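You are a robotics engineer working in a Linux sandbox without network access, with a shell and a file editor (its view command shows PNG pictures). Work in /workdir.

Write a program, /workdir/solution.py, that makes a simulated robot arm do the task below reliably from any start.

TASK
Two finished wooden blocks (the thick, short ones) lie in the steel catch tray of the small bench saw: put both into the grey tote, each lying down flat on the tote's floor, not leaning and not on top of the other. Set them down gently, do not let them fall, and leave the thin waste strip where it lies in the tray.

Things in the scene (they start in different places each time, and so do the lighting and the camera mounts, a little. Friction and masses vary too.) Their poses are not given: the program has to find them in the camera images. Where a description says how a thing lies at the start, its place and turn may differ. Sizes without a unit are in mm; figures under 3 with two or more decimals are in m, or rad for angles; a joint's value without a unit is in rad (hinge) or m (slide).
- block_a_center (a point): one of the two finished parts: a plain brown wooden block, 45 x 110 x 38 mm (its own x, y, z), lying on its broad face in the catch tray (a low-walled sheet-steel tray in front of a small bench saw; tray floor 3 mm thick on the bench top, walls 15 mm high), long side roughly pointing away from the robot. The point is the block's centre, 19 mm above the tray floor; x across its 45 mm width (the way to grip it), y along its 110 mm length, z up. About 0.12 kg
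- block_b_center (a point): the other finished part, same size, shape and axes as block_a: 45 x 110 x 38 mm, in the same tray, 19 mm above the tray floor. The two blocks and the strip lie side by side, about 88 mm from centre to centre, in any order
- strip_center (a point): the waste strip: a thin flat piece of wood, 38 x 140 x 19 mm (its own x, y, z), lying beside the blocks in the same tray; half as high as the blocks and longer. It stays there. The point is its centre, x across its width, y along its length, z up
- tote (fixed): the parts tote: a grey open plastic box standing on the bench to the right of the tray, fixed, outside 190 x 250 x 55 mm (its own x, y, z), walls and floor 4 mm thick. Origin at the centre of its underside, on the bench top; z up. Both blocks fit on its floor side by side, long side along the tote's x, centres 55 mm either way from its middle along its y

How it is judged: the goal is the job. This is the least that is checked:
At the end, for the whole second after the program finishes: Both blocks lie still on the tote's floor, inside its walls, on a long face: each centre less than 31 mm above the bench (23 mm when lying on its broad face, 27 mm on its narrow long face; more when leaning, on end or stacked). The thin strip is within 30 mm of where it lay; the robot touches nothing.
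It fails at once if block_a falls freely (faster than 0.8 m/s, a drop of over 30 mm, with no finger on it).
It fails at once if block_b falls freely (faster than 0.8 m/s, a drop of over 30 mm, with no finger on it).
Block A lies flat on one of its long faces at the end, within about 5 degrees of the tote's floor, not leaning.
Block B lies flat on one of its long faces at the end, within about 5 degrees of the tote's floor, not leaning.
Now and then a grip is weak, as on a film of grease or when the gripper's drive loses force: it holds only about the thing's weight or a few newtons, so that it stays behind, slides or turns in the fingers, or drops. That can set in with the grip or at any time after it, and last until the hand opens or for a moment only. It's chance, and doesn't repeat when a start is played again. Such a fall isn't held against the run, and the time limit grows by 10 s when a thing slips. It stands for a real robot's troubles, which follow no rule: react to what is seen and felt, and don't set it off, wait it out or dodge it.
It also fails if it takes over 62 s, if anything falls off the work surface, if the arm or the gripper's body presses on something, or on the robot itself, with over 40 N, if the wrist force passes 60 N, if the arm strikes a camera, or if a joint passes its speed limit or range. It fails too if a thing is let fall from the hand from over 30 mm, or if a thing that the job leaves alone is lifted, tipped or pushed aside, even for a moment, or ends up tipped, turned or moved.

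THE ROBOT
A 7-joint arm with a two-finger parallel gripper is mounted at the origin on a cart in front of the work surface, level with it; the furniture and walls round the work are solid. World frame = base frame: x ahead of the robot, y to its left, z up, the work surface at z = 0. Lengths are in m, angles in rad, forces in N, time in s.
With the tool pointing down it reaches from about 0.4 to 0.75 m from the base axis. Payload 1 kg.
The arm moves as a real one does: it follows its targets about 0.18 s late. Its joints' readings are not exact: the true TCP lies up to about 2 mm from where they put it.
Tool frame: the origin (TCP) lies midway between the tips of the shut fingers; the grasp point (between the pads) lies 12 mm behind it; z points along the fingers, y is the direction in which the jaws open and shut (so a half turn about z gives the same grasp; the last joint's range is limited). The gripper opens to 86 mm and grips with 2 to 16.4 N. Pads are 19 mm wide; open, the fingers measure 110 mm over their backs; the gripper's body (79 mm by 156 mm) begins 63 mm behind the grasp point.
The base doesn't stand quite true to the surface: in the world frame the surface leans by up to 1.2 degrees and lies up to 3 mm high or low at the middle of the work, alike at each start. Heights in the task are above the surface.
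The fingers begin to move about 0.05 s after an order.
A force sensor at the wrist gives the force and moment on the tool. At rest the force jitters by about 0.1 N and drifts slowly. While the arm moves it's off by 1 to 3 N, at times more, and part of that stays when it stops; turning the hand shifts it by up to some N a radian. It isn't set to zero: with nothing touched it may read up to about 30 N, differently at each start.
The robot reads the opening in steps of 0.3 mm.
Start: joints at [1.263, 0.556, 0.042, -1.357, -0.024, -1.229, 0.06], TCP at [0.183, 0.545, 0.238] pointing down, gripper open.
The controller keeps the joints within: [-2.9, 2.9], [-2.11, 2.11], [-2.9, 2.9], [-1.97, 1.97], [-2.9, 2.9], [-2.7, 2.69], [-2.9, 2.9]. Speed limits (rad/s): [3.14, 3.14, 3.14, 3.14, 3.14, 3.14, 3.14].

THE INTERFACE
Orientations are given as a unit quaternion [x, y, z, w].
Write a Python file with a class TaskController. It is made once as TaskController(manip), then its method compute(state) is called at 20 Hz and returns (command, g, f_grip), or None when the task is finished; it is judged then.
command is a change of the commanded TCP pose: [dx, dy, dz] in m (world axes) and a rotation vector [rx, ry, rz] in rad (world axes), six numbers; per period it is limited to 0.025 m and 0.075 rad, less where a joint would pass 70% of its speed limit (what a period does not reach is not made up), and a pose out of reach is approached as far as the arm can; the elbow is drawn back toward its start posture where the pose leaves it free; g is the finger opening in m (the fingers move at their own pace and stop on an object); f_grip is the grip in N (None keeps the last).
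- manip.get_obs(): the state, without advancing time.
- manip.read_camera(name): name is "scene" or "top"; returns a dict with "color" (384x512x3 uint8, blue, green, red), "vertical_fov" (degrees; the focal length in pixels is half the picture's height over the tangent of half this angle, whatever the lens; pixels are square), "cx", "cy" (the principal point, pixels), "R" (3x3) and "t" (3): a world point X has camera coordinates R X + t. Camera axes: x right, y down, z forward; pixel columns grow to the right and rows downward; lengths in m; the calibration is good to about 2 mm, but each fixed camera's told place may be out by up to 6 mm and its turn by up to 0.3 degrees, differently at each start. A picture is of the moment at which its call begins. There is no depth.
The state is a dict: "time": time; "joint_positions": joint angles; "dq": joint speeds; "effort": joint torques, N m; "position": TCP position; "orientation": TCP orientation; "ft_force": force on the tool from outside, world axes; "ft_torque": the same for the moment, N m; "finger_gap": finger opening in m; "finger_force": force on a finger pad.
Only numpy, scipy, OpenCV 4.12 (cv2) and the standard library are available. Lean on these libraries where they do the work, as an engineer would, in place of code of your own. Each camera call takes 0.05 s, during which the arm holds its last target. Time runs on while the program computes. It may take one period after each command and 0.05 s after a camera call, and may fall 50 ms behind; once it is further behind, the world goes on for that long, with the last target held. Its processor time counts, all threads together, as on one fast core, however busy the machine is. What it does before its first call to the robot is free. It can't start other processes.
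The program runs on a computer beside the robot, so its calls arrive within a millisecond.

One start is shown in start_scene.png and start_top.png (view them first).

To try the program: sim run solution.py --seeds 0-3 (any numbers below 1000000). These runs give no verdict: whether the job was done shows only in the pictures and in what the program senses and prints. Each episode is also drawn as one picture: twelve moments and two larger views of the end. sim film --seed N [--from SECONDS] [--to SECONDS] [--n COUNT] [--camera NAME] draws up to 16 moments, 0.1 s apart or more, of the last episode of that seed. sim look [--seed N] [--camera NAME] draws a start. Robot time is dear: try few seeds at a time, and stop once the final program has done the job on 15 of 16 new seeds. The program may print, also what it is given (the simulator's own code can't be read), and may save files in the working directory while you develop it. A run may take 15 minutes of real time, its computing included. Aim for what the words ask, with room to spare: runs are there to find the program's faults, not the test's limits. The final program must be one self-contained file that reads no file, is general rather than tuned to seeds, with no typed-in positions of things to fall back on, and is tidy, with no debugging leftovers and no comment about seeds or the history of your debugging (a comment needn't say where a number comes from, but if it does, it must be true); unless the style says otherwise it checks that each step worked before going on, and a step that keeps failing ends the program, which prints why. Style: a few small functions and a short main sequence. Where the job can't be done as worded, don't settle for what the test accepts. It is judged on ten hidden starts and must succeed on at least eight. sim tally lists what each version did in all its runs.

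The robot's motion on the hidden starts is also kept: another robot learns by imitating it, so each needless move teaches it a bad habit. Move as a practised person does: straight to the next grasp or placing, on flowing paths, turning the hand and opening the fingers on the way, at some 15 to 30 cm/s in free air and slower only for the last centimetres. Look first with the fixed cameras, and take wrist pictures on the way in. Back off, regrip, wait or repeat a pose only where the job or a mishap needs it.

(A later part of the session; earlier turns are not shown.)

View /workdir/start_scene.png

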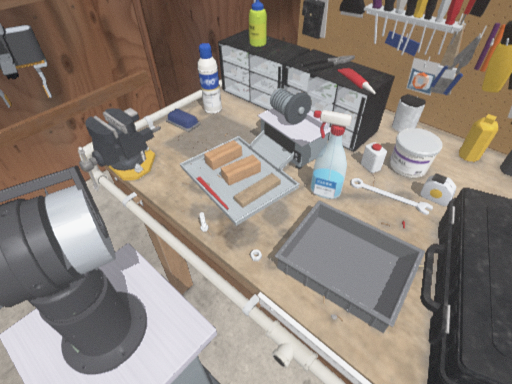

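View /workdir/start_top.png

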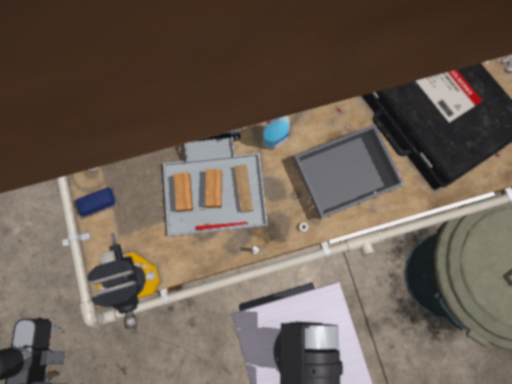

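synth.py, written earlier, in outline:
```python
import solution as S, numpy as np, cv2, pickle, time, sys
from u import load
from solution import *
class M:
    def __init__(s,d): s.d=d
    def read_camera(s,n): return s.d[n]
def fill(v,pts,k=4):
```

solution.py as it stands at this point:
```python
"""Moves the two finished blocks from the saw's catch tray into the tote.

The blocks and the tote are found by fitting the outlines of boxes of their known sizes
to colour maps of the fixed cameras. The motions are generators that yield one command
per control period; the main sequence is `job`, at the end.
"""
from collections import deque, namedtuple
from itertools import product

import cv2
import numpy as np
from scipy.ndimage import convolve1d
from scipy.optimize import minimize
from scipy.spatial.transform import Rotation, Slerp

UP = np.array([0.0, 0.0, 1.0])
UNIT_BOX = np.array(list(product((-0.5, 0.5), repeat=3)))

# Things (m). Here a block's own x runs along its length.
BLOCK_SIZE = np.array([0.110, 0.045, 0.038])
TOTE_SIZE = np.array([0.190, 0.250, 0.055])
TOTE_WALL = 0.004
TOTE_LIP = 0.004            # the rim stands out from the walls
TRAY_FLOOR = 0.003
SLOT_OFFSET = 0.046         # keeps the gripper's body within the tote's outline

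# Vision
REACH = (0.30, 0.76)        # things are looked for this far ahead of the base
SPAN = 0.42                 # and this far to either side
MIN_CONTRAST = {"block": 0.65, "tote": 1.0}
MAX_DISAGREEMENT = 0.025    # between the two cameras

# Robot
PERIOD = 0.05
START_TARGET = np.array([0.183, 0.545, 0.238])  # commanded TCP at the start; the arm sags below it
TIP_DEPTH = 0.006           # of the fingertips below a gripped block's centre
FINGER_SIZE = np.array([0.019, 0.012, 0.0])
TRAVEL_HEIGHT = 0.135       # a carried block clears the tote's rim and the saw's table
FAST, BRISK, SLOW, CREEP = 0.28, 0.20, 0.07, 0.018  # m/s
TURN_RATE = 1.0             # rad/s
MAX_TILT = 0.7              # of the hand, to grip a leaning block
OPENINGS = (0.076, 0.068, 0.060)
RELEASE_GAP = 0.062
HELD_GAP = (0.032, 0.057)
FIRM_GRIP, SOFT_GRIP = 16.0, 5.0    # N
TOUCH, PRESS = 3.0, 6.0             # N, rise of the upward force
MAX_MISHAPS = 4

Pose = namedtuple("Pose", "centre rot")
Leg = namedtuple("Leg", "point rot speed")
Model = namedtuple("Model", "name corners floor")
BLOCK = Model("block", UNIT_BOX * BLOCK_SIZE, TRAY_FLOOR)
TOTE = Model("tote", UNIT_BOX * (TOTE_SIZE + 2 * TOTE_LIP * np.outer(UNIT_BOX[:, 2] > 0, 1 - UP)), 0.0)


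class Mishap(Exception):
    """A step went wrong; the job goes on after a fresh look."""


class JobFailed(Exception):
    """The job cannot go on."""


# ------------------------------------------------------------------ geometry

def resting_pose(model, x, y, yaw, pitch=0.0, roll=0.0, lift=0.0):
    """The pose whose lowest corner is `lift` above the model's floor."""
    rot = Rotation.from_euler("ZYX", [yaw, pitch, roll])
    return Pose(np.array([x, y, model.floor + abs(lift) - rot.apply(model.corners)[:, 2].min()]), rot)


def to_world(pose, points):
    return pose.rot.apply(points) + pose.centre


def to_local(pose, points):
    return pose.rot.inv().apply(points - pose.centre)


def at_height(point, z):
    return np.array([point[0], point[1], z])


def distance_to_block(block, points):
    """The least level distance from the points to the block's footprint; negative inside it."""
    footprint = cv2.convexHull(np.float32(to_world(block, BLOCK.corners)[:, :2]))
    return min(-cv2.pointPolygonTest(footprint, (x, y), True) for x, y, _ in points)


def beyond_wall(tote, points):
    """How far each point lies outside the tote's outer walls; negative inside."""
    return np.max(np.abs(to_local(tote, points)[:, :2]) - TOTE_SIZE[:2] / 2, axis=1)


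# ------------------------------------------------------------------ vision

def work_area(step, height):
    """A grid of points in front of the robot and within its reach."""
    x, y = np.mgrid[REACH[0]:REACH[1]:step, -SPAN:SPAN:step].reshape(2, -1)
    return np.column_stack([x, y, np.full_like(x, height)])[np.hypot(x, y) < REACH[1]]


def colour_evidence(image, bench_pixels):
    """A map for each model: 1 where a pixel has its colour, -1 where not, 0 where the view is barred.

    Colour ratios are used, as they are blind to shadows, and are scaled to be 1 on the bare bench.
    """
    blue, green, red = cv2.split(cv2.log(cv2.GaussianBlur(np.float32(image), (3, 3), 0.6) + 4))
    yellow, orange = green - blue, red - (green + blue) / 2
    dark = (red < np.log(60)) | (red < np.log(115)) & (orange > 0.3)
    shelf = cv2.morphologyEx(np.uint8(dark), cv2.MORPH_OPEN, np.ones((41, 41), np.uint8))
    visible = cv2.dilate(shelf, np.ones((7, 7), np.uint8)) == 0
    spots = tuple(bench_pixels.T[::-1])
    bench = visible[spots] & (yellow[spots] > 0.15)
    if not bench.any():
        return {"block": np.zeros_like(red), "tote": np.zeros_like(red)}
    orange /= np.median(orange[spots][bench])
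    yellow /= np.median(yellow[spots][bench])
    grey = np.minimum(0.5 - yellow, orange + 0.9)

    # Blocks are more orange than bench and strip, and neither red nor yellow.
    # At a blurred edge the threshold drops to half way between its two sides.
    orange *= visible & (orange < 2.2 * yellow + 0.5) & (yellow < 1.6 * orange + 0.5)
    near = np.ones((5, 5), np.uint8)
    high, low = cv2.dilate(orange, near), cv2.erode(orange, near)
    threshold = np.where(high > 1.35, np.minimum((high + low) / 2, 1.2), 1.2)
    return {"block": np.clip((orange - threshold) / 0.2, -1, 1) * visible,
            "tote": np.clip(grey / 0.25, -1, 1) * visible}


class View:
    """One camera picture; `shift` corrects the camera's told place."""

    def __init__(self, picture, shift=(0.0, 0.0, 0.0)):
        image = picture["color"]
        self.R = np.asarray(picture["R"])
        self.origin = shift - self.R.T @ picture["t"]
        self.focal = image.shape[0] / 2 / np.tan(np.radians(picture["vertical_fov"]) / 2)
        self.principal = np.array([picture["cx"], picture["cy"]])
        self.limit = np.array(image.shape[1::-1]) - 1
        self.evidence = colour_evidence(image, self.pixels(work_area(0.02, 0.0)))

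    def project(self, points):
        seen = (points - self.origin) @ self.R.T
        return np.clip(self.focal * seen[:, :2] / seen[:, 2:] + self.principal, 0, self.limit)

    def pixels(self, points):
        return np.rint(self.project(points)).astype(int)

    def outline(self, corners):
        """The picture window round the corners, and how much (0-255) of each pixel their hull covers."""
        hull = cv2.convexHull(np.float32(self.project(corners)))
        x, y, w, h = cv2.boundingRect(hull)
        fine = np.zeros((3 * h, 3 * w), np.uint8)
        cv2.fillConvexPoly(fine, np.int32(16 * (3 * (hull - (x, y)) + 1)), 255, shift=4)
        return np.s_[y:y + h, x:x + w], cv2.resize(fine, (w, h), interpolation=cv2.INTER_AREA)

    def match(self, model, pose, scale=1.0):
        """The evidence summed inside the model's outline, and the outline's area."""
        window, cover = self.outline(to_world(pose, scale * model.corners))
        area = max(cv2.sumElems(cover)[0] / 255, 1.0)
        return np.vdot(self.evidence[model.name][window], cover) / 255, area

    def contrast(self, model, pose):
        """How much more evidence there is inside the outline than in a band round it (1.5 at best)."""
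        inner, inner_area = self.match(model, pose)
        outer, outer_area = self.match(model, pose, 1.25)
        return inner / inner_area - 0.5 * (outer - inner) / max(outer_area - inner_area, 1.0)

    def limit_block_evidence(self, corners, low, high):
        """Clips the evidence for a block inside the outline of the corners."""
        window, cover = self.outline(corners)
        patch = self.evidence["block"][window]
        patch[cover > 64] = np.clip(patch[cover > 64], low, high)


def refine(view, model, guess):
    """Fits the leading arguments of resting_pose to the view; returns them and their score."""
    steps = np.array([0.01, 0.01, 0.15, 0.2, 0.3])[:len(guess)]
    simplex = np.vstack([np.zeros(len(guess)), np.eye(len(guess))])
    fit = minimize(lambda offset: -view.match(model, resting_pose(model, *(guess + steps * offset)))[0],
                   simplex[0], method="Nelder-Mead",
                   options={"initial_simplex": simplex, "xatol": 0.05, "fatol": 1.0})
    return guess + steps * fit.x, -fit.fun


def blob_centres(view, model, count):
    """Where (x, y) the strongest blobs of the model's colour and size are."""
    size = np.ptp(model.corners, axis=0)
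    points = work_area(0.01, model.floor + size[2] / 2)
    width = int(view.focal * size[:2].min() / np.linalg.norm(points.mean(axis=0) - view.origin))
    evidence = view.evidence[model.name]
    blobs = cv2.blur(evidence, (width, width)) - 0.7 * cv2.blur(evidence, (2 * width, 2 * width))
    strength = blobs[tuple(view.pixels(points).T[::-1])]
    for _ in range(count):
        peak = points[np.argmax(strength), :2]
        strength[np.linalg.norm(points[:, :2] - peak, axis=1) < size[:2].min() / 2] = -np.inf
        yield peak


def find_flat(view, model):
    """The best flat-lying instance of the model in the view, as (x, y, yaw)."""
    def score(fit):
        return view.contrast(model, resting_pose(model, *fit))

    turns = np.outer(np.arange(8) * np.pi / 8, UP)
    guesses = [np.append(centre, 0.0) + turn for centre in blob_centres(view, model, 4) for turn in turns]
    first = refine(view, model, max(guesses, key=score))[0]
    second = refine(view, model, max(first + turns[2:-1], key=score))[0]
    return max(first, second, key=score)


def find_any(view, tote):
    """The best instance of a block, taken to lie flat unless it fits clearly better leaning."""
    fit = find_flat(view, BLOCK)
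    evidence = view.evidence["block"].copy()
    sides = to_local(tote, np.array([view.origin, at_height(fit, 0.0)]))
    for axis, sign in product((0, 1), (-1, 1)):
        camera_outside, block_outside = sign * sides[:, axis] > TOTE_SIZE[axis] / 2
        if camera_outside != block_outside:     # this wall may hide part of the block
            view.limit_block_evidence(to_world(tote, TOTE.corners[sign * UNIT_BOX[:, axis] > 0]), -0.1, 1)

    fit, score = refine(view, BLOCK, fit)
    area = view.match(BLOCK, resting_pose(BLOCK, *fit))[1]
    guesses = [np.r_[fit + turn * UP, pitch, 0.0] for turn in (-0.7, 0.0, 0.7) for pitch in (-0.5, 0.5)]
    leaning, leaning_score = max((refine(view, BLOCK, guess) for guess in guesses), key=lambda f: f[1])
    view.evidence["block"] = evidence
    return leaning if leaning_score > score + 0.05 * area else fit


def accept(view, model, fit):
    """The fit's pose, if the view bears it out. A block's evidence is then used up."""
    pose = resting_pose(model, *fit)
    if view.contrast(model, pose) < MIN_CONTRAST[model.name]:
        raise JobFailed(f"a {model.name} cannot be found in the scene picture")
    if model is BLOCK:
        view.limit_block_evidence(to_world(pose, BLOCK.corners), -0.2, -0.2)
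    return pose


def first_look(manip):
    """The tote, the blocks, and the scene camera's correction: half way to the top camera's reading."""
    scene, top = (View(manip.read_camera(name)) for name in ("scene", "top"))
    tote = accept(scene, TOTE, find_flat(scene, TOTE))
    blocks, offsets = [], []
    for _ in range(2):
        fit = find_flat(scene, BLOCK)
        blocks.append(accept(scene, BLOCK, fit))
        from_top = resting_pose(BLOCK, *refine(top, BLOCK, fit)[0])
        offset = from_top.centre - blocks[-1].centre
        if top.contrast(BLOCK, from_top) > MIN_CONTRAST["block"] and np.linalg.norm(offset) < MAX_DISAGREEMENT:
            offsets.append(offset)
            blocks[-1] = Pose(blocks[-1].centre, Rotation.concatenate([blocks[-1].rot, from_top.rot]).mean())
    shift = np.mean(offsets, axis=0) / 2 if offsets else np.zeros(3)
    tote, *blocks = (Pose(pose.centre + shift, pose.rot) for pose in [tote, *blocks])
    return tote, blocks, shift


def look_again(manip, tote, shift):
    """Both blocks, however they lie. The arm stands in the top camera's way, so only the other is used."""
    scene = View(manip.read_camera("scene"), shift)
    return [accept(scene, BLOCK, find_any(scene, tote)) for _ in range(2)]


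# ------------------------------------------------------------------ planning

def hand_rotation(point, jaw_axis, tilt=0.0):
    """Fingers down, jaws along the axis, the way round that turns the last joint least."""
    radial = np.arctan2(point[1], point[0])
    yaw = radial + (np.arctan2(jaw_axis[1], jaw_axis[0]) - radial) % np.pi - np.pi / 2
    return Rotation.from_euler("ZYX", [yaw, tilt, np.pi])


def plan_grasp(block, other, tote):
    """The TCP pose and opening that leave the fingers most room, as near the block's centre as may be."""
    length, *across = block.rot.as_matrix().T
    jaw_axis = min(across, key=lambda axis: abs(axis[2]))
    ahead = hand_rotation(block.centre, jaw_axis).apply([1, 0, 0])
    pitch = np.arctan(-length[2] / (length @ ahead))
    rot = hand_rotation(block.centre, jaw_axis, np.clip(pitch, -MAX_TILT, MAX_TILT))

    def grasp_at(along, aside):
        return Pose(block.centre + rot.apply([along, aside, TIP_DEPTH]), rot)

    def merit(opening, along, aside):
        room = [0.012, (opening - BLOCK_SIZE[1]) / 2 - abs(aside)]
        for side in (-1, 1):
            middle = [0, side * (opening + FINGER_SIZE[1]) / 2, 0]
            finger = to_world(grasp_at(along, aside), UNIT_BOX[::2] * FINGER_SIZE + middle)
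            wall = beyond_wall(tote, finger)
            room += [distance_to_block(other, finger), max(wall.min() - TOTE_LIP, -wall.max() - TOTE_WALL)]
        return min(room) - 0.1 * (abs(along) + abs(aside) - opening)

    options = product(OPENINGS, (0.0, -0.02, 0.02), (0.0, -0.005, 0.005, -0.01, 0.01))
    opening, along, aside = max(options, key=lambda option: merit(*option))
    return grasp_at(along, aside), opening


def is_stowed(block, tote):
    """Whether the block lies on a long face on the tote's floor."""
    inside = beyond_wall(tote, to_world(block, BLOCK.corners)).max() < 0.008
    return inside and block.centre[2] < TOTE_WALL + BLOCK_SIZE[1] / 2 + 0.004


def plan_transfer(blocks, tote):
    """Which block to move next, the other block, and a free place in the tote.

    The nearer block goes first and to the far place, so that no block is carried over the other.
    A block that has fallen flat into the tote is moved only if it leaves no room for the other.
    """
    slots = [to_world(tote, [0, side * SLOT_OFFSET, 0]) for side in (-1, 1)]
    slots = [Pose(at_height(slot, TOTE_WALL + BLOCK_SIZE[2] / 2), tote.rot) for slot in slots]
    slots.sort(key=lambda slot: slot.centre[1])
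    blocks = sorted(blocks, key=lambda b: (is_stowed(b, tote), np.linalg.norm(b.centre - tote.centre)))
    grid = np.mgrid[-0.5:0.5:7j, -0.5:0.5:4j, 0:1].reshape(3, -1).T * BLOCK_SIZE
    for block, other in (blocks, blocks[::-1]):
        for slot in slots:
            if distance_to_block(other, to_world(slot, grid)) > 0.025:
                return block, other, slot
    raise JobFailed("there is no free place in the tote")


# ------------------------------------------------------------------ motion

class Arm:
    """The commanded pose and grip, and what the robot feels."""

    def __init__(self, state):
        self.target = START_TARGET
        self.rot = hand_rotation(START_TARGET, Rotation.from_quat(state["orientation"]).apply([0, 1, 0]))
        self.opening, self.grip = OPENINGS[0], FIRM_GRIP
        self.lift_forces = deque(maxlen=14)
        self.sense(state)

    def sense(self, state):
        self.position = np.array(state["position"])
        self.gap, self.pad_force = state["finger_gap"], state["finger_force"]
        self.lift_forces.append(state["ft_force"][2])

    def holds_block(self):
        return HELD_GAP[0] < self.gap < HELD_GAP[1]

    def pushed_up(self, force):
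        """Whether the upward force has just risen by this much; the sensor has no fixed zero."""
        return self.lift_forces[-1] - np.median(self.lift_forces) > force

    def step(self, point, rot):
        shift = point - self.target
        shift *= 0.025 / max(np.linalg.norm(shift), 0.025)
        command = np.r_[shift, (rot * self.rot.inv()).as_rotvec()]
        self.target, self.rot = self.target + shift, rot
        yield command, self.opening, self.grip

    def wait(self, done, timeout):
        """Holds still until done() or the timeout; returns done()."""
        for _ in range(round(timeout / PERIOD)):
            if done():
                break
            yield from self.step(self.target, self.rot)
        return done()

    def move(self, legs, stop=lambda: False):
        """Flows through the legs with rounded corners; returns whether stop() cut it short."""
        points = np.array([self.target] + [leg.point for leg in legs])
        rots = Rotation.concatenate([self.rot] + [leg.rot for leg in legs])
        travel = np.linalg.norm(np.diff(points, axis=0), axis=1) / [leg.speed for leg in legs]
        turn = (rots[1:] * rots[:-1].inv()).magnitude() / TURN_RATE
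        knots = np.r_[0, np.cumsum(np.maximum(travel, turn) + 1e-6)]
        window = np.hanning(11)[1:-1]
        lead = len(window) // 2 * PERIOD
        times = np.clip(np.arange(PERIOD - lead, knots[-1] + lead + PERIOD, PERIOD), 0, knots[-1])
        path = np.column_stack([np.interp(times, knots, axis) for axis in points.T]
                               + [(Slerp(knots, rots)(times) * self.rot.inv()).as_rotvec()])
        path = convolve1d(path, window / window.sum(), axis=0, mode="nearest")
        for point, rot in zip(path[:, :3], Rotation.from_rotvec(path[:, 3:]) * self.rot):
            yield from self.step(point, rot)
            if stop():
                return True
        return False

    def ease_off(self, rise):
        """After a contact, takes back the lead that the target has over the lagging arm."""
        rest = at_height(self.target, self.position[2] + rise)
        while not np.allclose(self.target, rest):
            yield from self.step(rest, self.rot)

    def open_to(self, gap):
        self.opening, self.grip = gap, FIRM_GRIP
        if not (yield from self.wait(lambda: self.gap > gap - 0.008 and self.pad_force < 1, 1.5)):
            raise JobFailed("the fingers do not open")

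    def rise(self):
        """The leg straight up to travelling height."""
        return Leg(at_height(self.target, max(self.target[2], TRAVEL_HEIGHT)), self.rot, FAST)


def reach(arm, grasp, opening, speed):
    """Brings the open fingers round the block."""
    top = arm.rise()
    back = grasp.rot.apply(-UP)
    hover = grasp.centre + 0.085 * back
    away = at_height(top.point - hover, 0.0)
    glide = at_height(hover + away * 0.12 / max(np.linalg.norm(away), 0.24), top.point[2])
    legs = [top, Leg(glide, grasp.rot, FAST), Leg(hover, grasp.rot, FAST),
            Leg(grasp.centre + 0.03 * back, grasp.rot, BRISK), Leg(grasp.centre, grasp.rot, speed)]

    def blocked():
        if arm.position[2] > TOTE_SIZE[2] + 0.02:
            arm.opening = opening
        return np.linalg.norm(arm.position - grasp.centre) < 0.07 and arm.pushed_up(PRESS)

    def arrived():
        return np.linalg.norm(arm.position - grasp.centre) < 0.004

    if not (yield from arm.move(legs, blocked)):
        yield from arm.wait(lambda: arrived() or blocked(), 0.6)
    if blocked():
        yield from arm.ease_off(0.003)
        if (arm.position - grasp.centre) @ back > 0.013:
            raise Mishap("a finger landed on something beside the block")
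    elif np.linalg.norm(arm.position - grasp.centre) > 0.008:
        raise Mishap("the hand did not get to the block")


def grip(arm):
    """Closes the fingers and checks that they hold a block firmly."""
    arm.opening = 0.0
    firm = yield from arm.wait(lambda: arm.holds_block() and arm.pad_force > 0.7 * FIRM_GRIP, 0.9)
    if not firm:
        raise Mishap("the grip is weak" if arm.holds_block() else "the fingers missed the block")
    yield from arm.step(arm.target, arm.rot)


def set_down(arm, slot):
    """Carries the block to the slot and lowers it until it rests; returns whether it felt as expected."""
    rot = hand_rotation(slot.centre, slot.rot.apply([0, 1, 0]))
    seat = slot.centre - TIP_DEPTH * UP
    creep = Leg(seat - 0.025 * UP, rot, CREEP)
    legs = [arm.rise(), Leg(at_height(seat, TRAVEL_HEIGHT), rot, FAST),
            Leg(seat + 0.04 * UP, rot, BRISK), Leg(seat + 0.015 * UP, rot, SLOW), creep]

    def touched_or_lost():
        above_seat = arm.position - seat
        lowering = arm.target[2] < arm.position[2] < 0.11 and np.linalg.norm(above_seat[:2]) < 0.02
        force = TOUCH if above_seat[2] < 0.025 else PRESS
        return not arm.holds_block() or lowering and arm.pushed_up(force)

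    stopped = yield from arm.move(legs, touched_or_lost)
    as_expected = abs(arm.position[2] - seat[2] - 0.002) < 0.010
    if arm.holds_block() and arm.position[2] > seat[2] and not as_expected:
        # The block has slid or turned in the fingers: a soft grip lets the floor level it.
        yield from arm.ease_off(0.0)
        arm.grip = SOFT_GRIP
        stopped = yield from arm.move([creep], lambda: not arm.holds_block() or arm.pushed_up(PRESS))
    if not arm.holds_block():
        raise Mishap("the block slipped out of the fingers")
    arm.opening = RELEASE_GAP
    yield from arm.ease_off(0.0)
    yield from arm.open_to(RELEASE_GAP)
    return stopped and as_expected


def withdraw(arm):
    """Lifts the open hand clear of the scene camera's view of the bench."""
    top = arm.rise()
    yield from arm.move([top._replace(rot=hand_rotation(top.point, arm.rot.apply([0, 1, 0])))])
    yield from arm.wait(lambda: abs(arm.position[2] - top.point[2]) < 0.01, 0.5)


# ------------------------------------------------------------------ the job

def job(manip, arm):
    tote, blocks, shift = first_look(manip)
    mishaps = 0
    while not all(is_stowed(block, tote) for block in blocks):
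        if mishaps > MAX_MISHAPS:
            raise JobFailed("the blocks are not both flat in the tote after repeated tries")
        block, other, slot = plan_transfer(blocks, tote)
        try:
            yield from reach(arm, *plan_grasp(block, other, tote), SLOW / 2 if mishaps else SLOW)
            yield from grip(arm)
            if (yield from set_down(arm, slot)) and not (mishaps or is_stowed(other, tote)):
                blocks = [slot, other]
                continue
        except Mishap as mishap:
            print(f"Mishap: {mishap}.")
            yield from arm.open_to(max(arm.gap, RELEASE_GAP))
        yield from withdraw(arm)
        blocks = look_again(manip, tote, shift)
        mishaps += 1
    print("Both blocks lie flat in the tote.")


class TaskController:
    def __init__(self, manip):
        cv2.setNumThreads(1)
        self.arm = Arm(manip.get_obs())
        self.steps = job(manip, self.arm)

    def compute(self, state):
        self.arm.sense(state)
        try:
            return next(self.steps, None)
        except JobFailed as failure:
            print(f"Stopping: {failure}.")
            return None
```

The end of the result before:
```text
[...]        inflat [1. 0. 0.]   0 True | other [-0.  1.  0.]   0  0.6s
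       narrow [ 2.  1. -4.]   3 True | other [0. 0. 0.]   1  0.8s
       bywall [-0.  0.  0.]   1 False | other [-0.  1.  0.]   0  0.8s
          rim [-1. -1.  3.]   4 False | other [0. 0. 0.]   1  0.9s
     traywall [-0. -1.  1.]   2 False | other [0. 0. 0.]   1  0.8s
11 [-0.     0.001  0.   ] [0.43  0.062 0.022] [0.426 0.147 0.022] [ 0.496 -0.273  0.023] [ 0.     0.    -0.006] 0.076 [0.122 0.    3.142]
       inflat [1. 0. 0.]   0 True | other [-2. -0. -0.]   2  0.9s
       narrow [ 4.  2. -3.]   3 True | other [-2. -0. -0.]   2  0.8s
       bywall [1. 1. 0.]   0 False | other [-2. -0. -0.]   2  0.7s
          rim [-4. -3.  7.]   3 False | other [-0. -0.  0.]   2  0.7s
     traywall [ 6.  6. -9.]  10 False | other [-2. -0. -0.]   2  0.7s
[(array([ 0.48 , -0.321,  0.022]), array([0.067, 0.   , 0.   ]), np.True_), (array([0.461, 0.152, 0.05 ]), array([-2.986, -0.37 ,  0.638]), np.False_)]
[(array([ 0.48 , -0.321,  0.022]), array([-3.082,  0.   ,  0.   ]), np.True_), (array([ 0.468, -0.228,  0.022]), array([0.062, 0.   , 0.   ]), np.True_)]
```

```bash
cd /workdir; cat > chk.py <<'E'
from synth import *
for i in range(12):
    d=load(i); tote,bl,sh=first_look(M(d)); v=View(d['scene'],sh); im=d['scene']['color'].astype('f4')
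    lo=np.percentile(im[::2,::2].reshape(-1,3),.5,axis=0); out=[]
    for k in (None,.6,.9):
        L=np.log(np.maximum(cv2.GaussianBlur(im,(3,3),.6)-(lo*k if k else 0),0)+4); o=L[...,2]-(L[...,0]+L[...,1])/2; y=L[...,1]-L[...,0]
        sp=tuple(v.pixels(work_area(.02,0)).T[::-1]); ref=np.median(o[sp][y[sp]>.15]); o/=ref
        b=bl[0]; C=to_world(b,BLOCK.corners*.7+0); r=[]
        for ax in (2,1,0):
            for sg in(-1,1):
                n=b.rot.as_matrix()[:,ax]*sg
                if n@(v.origin-b.centre)>0:
                    f=to_world(b,BLOCK.corners[sg*UNIT_BOX[:,ax]>0]*np.where(np.arange(3)==ax,1,.6)); r.append(np.median(o[fill(v,f)>.5]))
        out.append(np.array(r+[np.percentile(o[sp][y[sp]>.15],90)]).round(2))
    print(i,lo,*out)
E
python3 chk.py
```

```text
0 [32. 34. 33.] [1.78 1.26 1.41 1.77] [1.82 1.43 1.56 1.79] [1.84 1.53 1.63 1.79]
1 [29. 29. 29.] [1.65 1.62 1.61 1.58] [1.69 1.76 1.82 1.54] [1.72 1.85 1.96 1.5 ]
2 [27. 27. 27.] [1.78 1.56 1.54 1.72] [1.82 1.78 1.68 1.77] [1.83 1.9  1.73 1.85]
3 [28. 27. 27.] [1.81 1.54 1.66 1.76] [1.85 1.8  1.86 1.83] [1.86 1.97 1.95 1.92]
4 [22. 24. 25.] [1.7  1.25 1.39 1.59] [1.73 1.35 1.49 1.57] [1.75 1.41 1.56 1.59]
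5 [17. 17. 17.] [1.69 1.6  1.65 1.59] [1.72 1.75 1.8  1.62] [1.73 1.84 1.88 1.63]
6 [23. 24. 24.] [1.74 1.46 1.59 1.71] [1.79 1.62 1.75 1.7 ] [1.81 1.72 1.84 1.72]
7 [24. 26. 27.] [1.73 1.37 1.43 1.65] [1.78 1.5  1.57 1.69] [1.8  1.58 1.66 1.7 ]
8 [25. 32. 37.] [1.59 1.28 1.2  1.42] [1.64 1.31 1.22 1.53] [1.67 1.35 1.25 1.58]
9 [19. 19. 19.] [1.81 1.57 1.58 1.74] [1.84 1.74 1.76 1.78] [1.85 1.84 1.87 1.84]
10 [31. 31. 31.] [1.66 1.37 1.41 1.58] [1.69 1.46 1.5  1.53] [1.71 1.52 1.57 1.56]
11 [30. 29. 29.] [1.81 1.57 1.64 1.79] [1.86 1.79 1.84 1.81] [1.87 1.92 1.94 1.85]
```

```bash
cd /workdir; python3 - <<'E'
s=open('solution.py').read()
s=s.replace('''    blue, green, red = cv2.split(cv2.log(cv2.GaussianBlur(np.float32(image), (3, 3), 0.6) + 4))
''','''    smooth = cv2.GaussianBlur(np.float32(image), (3, 3), 0.6)
    haze = 0.85 * float(np.percentile(image[::4, ::4], 0.5))
    blue, green, red = cv2.split(cv2.log(np.maximum(smooth - haze, 0) + 4))
''')
s=s.replace("dark = (red < np.log(60)) | (red < np.log(115)) & (orange > 0.3)","dark = (smooth[..., 2] < 60) | (smooth[..., 2] < 115) & (orange > 0.3)")
s=s.replace("as they are blind to shadows","as shadows change them little")
s=s.replace("high > 1.35","high > 1.3").replace("threshold) / 0.2,","threshold) / 0.15,").replace("score + 0.05 * area","score + 0.08 * area")
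open('solution.py','w').write(s)
E
OMP_NUM_THREADS=1 python3 synth.py | cut -c1-150
cat > tv.py <<'E'
from synth import *
T=[]
for i in range(12):
    d=load(i); s,t=View(d['scene']),View(d['top']); sl=np.s_[100:350,130:430]
    T.append(np.vstack([s.evidence['block'][sl],s.evidence['tote'][sl],t.evidence['block'][60:250,130:430]]))
    r=[s.contrast(TOTE,resting_pose(TOTE,*find_flat(s,TOTE)))]
    for k in range(2):
        f=find_flat(s,BLOCK); r.append(s.contrast(BLOCK,resting_pose(BLOCK,*f))); accept(s,BLOCK,f); g=refine(t,BLOCK,f)[0]; r+=[t.contrast(BLOCK,resting_pose(BLOCK,*g)),*(g-f)*[1e3,1e3,57]]
    r.append(s.contrast(BLOCK,resting_pose(BLOCK,*find_flat(s,BLOCK)))); print(i,np.round(r,2).tolist())
cv2.imwrite('pics/e.png',np.uint8(np.vstack([np.hstack(T[:6]),np.hstack(T[6:])])*127+127))
E
python3 tv.py
```

View /workdir/pics/e.png

```text
0 [ 0.003 -0.    -0.   ] [ 0.437 -0.003  0.022] [0.475 0.168 0.022] [ 0.482 -0.311  0.023] [ 0.    -0.    -0.006] 0.076 [-0.366  0.     3.142]
       inflat [ 1. -0.  0.]   0 True | other [-0.  0.  0.]   0  0.8s
       narrow [ 3.  1. -4.]   3 True | other [-0.  0.  0.]   0  0.8s
       bywall [0. 0. 0.]   1 False | other [-0.  0.  0.]   0  0.8s
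          rim [-2. -2.  4.]   5 False | other [-0.  0.  0.]   0  0.6s
     traywall [ 5.  6. -9.]  12 False | other [-0.  0.  0.]   0  0.4s
1 [-0.001  0.006  0.   ] [0.51  0.055 0.022] [0.502 0.144 0.022] [ 0.471 -0.257  0.023] [ 0.     0.    -0.006] 0.076 [0.106 0.    3.142]
       inflat [0. 0. 0.]   0 True | other [-1. -0.  0.]   2  0.4s
       narrow [ 4.  2. -4.]   4 True | other [-1. -0.  0.]   2  0.4s
       bywall [1. 4. 0.]   3 False | other [-1. -0.  0.]   2  0.4s
          rim [-0. -0.  0.]   1 False | other [-1. -0.  0.]   2  0.4s
     traywall [ 7.  5. -9.]  14 False | other [1. 1. 0.]   3  0.4s
2 [ 0.004 -0.001  0.   ] [0.461 0.025 0.022] [0.479 0.11  0.022] [ 0.46  -0.316  0.023] [ 0.     0.    -0.006] 0.076 [-0.289  0.     3.142]
       inflat [1. 1. 0.]   1 True | other [-1.  2.  0.]   1  0.5s
       narrow [ 3.  1. -4.]   4 True | other [-1.  2.  0.]   1  0.5s
       bywall [1. 1. 0.]   1 False | other [-1.  2.  0.]   1  0.4s
          rim [-3. -1.  5.]   1 False | other [0. 2. 0.]   1  0.5s
     traywall [ 7.  6. -9.]  11 False | other [0. 2. 0.]   1  0.7s
3 [ 0.003 -0.001  0.   ] [0.497 0.019 0.022] [0.501 0.189 0.022] [ 0.47  -0.289  0.023] [ 0.     0.    -0.006] 0.076 [0.11  0.    3.142]
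       inflat [ 1.  0. -0.]   0 True | other [1. 0. 0.]   1  0.4s
       narrow [ 3.  2. -3.]   3 True | other [1. 0. 0.]   1  0.5s
       bywall [ 1.  2. -0.]   1 False | other [1. 0. 0.]   1  0.4s
          rim [-3. -2.  5.]   1 False | other [1. 0. 0.]   1  0.4s
     traywall [ 6.  5. -9.]  11 False | other [1. 0. 0.]   1  0.4s
4 [ 0.001  0.    -0.   ] [0.485 0.08  0.022] [0.47  0.166 0.022] [ 0.459 -0.273  0.023] [ 0.     0.    -0.006] 0.076 [0.038 0.    3.142]
       inflat [0. 0. 0.]   0 True | other [-1.  0.  0.]   0  0.4s
       narrow [ 3.  2. -4.]   4 True | other [-1.  0.  0.]   0  0.4s
       bywall [1. 1. 0.]   1 False | other [-1.  0.  0.]   0  0.4s
          rim [-3. -3.  6.]   2 False | other [-1.  0.  0.]   0  0.4s
     traywall [ 6.  6. -9.]  13 False | other [-2.  0.  0.]   0  0.4s
5 [0. 0. 0.] [0.497 0.066 0.022] [0.48  0.243 0.022] [ 0.422 -0.3    0.023] [ 0.     0.    -0.006] 0.076 [0.014 0.    3.142]
       inflat [0. 0. 0.]   0 True | other [0. 1. 0.]   2  0.4s
       narrow [ 3.  2. -4.]   4 True | other [1. 1. 0.]   3  0.4s
       bywall [ 0.  1. -0.]   0 False | other [1. 1. 0.]   3  0.4s
          rim [-2. -1.  4.]   3 False | other [0. 1. 0.]   2  0.4s
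     traywall [ 5.  6. -9.]  10 False | other [1. 1. 0.]   3  0.5s
6 [-0.001 -0.003  0.   ] [0.485 0.069 0.022] [0.467 0.244 0.022] [ 0.406 -0.317  0.023] [ 0.     0.    -0.006] 0.076 [0.222 0.    3.142]
       inflat [ 0.  0. -0.]   0 True | other [-0. -0.  0.]   1  0.8s
       narrow [ 3.  1. -4.]   4 True | other [-0.  0.  0.]   1  0.6s
       bywall [1. 1. 0.]   0 False | other [-0.  0.  0.]   1  0.4s
          rim [ 15.   9. -28.]  37 False | other [-0. -0.  0.]   1  0.4s
     traywall [ 9.  8. -9.]  10 False | other [-0. -0.  0.]   1  0.4s
7 [0.005 0.002 0.   ] [0.471 0.142 0.022] [0.496 0.222 0.022] [ 0.516 -0.284  0.023] [ 0.     0.    -0.006] 0.068 [-0.11   0.     3.142]
       inflat [1. 0. 0.]   1 True | other [-12. -15.  23.]  31  0.5s
       narrow [ 5.  1. -4.]   3 True | other [-13. -16.  24.]  33  0.4s
       bywall [1. 1. 0.]   1 False | other [-13. -16.  24.]  33  0.6s
          rim [-1. -1.  1.]   2 False | other [-13. -16.  24.]  33  0.8s
     traywall [ 6.  7. -9.]  14 False | other [-16. -19.  25.]  31  0.7s
8 [-0.002  0.     0.   ] [0.434 0.113 0.022] [0.442 0.202 0.022] [ 0.495 -0.322  0.023] [ 0.     0.    -0.006] 0.076 [-0.11   0.     3.142]
       inflat [1. 0. 0.]   0 True | other [2. 2. 0.]   3  0.6s
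       narrow [ 4.  2. -4.]   3 True | other [2. 3. 0.]   1  0.7s
       bywall [0. 1. 0.]   1 False | other [2. 3. 0.]   1  0.4s
          rim [-5. -2.  7.]   2 False | other [2. 2. 0.]   3  0.4s
     traywall [ 5.  7. -9.]  12 False | other [2. 2. 0.]   3  0.4s
9 [ 0.004 -0.001  0.   ] [0.5   0.147 0.022] [0.495 0.235 0.022] [ 0.491 -0.241  0.023] [ 0.     0.    -0.006] 0.076 [-0.024  0.     3.142]
       inflat [ 1.  0. -0.]   0 True | other [2. 1. 0.]   1  0.4s
       narrow [ 4.  0. -4.]   1 True | other [2. 1. 0.]   1  0.4s
       bywall [-0.  0.  0.]   0 False | other [2. 1. 0.]   1  0.6s
          rim [ 2.  1. -1.]  14 False | other [2. 1. 0.]   1  0.6s
     traywall [ 8.  6. -9.]  12 False | other [2. 1. 0.]   1  0.3s
10 [-0.001 -0.001  0.   ] [0.437 0.041 0.022] [0.448 0.216 0.022] [ 0.405 -0.291  0.023] [ 0.     0.    -0.006] 0.076 [-0.082  0.     3.142]
       inflat [1. 0. 0.]   0 True | other [-0.  1.  0.]   0  0.4s
       narrow [ 2.  1. -4.]   4 True | other [-1. -0. -0.]   0  0.4s
       bywall [-0.  0.  0.]   0 False | other [-0.  1.  0.]   0  0.4s
          rim [-2. -1.  3.]   3 False | other [-1. -0. -0.]   0  0.4s
     traywall [ 9.  7. -9.]  10 False | other [-1. -0. -0.]   0  0.4s
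11 [0.    0.001 0.   ] [0.43  0.063 0.022] [0.425 0.147 0.022] [ 0.497 -0.273  0.023] [ 0.     0.    -0.006] 0.076 [0.107 0.    3.142]
       inflat [1. 1. 0.]   0 True | other [ 0.  0. -0.]   2  0.4s
       narrow [ 6.  2. -3.]   3 True | other [ 1. -1. -0.]   1  0.4s
       bywall [1. 2. 0.]   1 False | other [ 1. -1. -0.]   1  0.4s
          rim [-1. -1.  3.]   3 False | other [ 0.  0. -0.]   2  0.4s
     traywall [ 7.  6. -9.]  10 False | other [ 0.  0. -0.]   2  0.4s
[(array([0.475, 0.168, 0.022]), array([-0.306,  0.   ,  0.   ]), np.False_), (array([ 0.481, -0.321,  0.022]), array([-3.08,  0.  ,  0.  ]), np.True_)
[(array([ 0.481, -0.32 ,  0.022]), array([0.058, 0.   , 0.   ]), np.True_), (array([ 0.47 , -0.227,  0.022]), array([0.062, 0.   , 0.   ]), np.True_)]
0 [1.34, 1.32, 1.28, 6.55, 0.74, -0.22, 1.35, 1.3, 4.15, -1.82, 0.11, 0.52]
1 [1.45, 1.28, 1.08, -1.89, 11.8, -2.56, 1.3, 1.0, -2.52, 10.88, -3.28, 0.52]
2 [1.35, 1.22, 1.28, 9.6, -0.92, -1.76, 1.3, 1.34, 8.25, -3.22, -0.53, 0.52]
3 [1.4, 1.3, 0.86, 6.5, -1.54, 0.41, 1.29, 0.89, 4.95, -4.12, -4.1, 0.54]
4 [1.43, 1.31, 1.01, 0.78, 0.51, -2.12, 1.29, 1.12, 2.75, 1.4, -3.45, 0.51]
5 [1.44, 1.23, 1.23, -0.21, 0.75, 1.65, 1.26, 1.27, 1.99, 0.98, -2.68, 0.5]
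6 [1.4, 1.3, 1.24, -2.11, -5.64, -1.25, 1.29, 1.24, -2.46, -5.64, -5.76, 0.51]
7 [1.37, 1.07, 0.83, 11.15, 6.32, 9.84, 1.19, 1.12, 9.13, 1.48, -2.87, 0.51]
8 [1.31, 1.27, 1.26, -4.96, 0.86, -3.02, 1.29, 1.22, -1.35, 0.62, -1.72, 0.52]
9 [1.4, 1.28, 1.19, 8.85, -3.68, -0.17, 1.26, 1.21, 6.79, -1.16, -2.13, 0.54]
10 [1.43, 1.31, 1.29, -3.1, -1.76, -2.64, 1.33, 1.32, -2.45, -1.48, -1.61, 0.52]
11 [1.33, 1.32, 1.31, -0.3, 1.65, -0.97, 1.26, 1.29, 0.36, 3.16, -3.84, 0.58]
```

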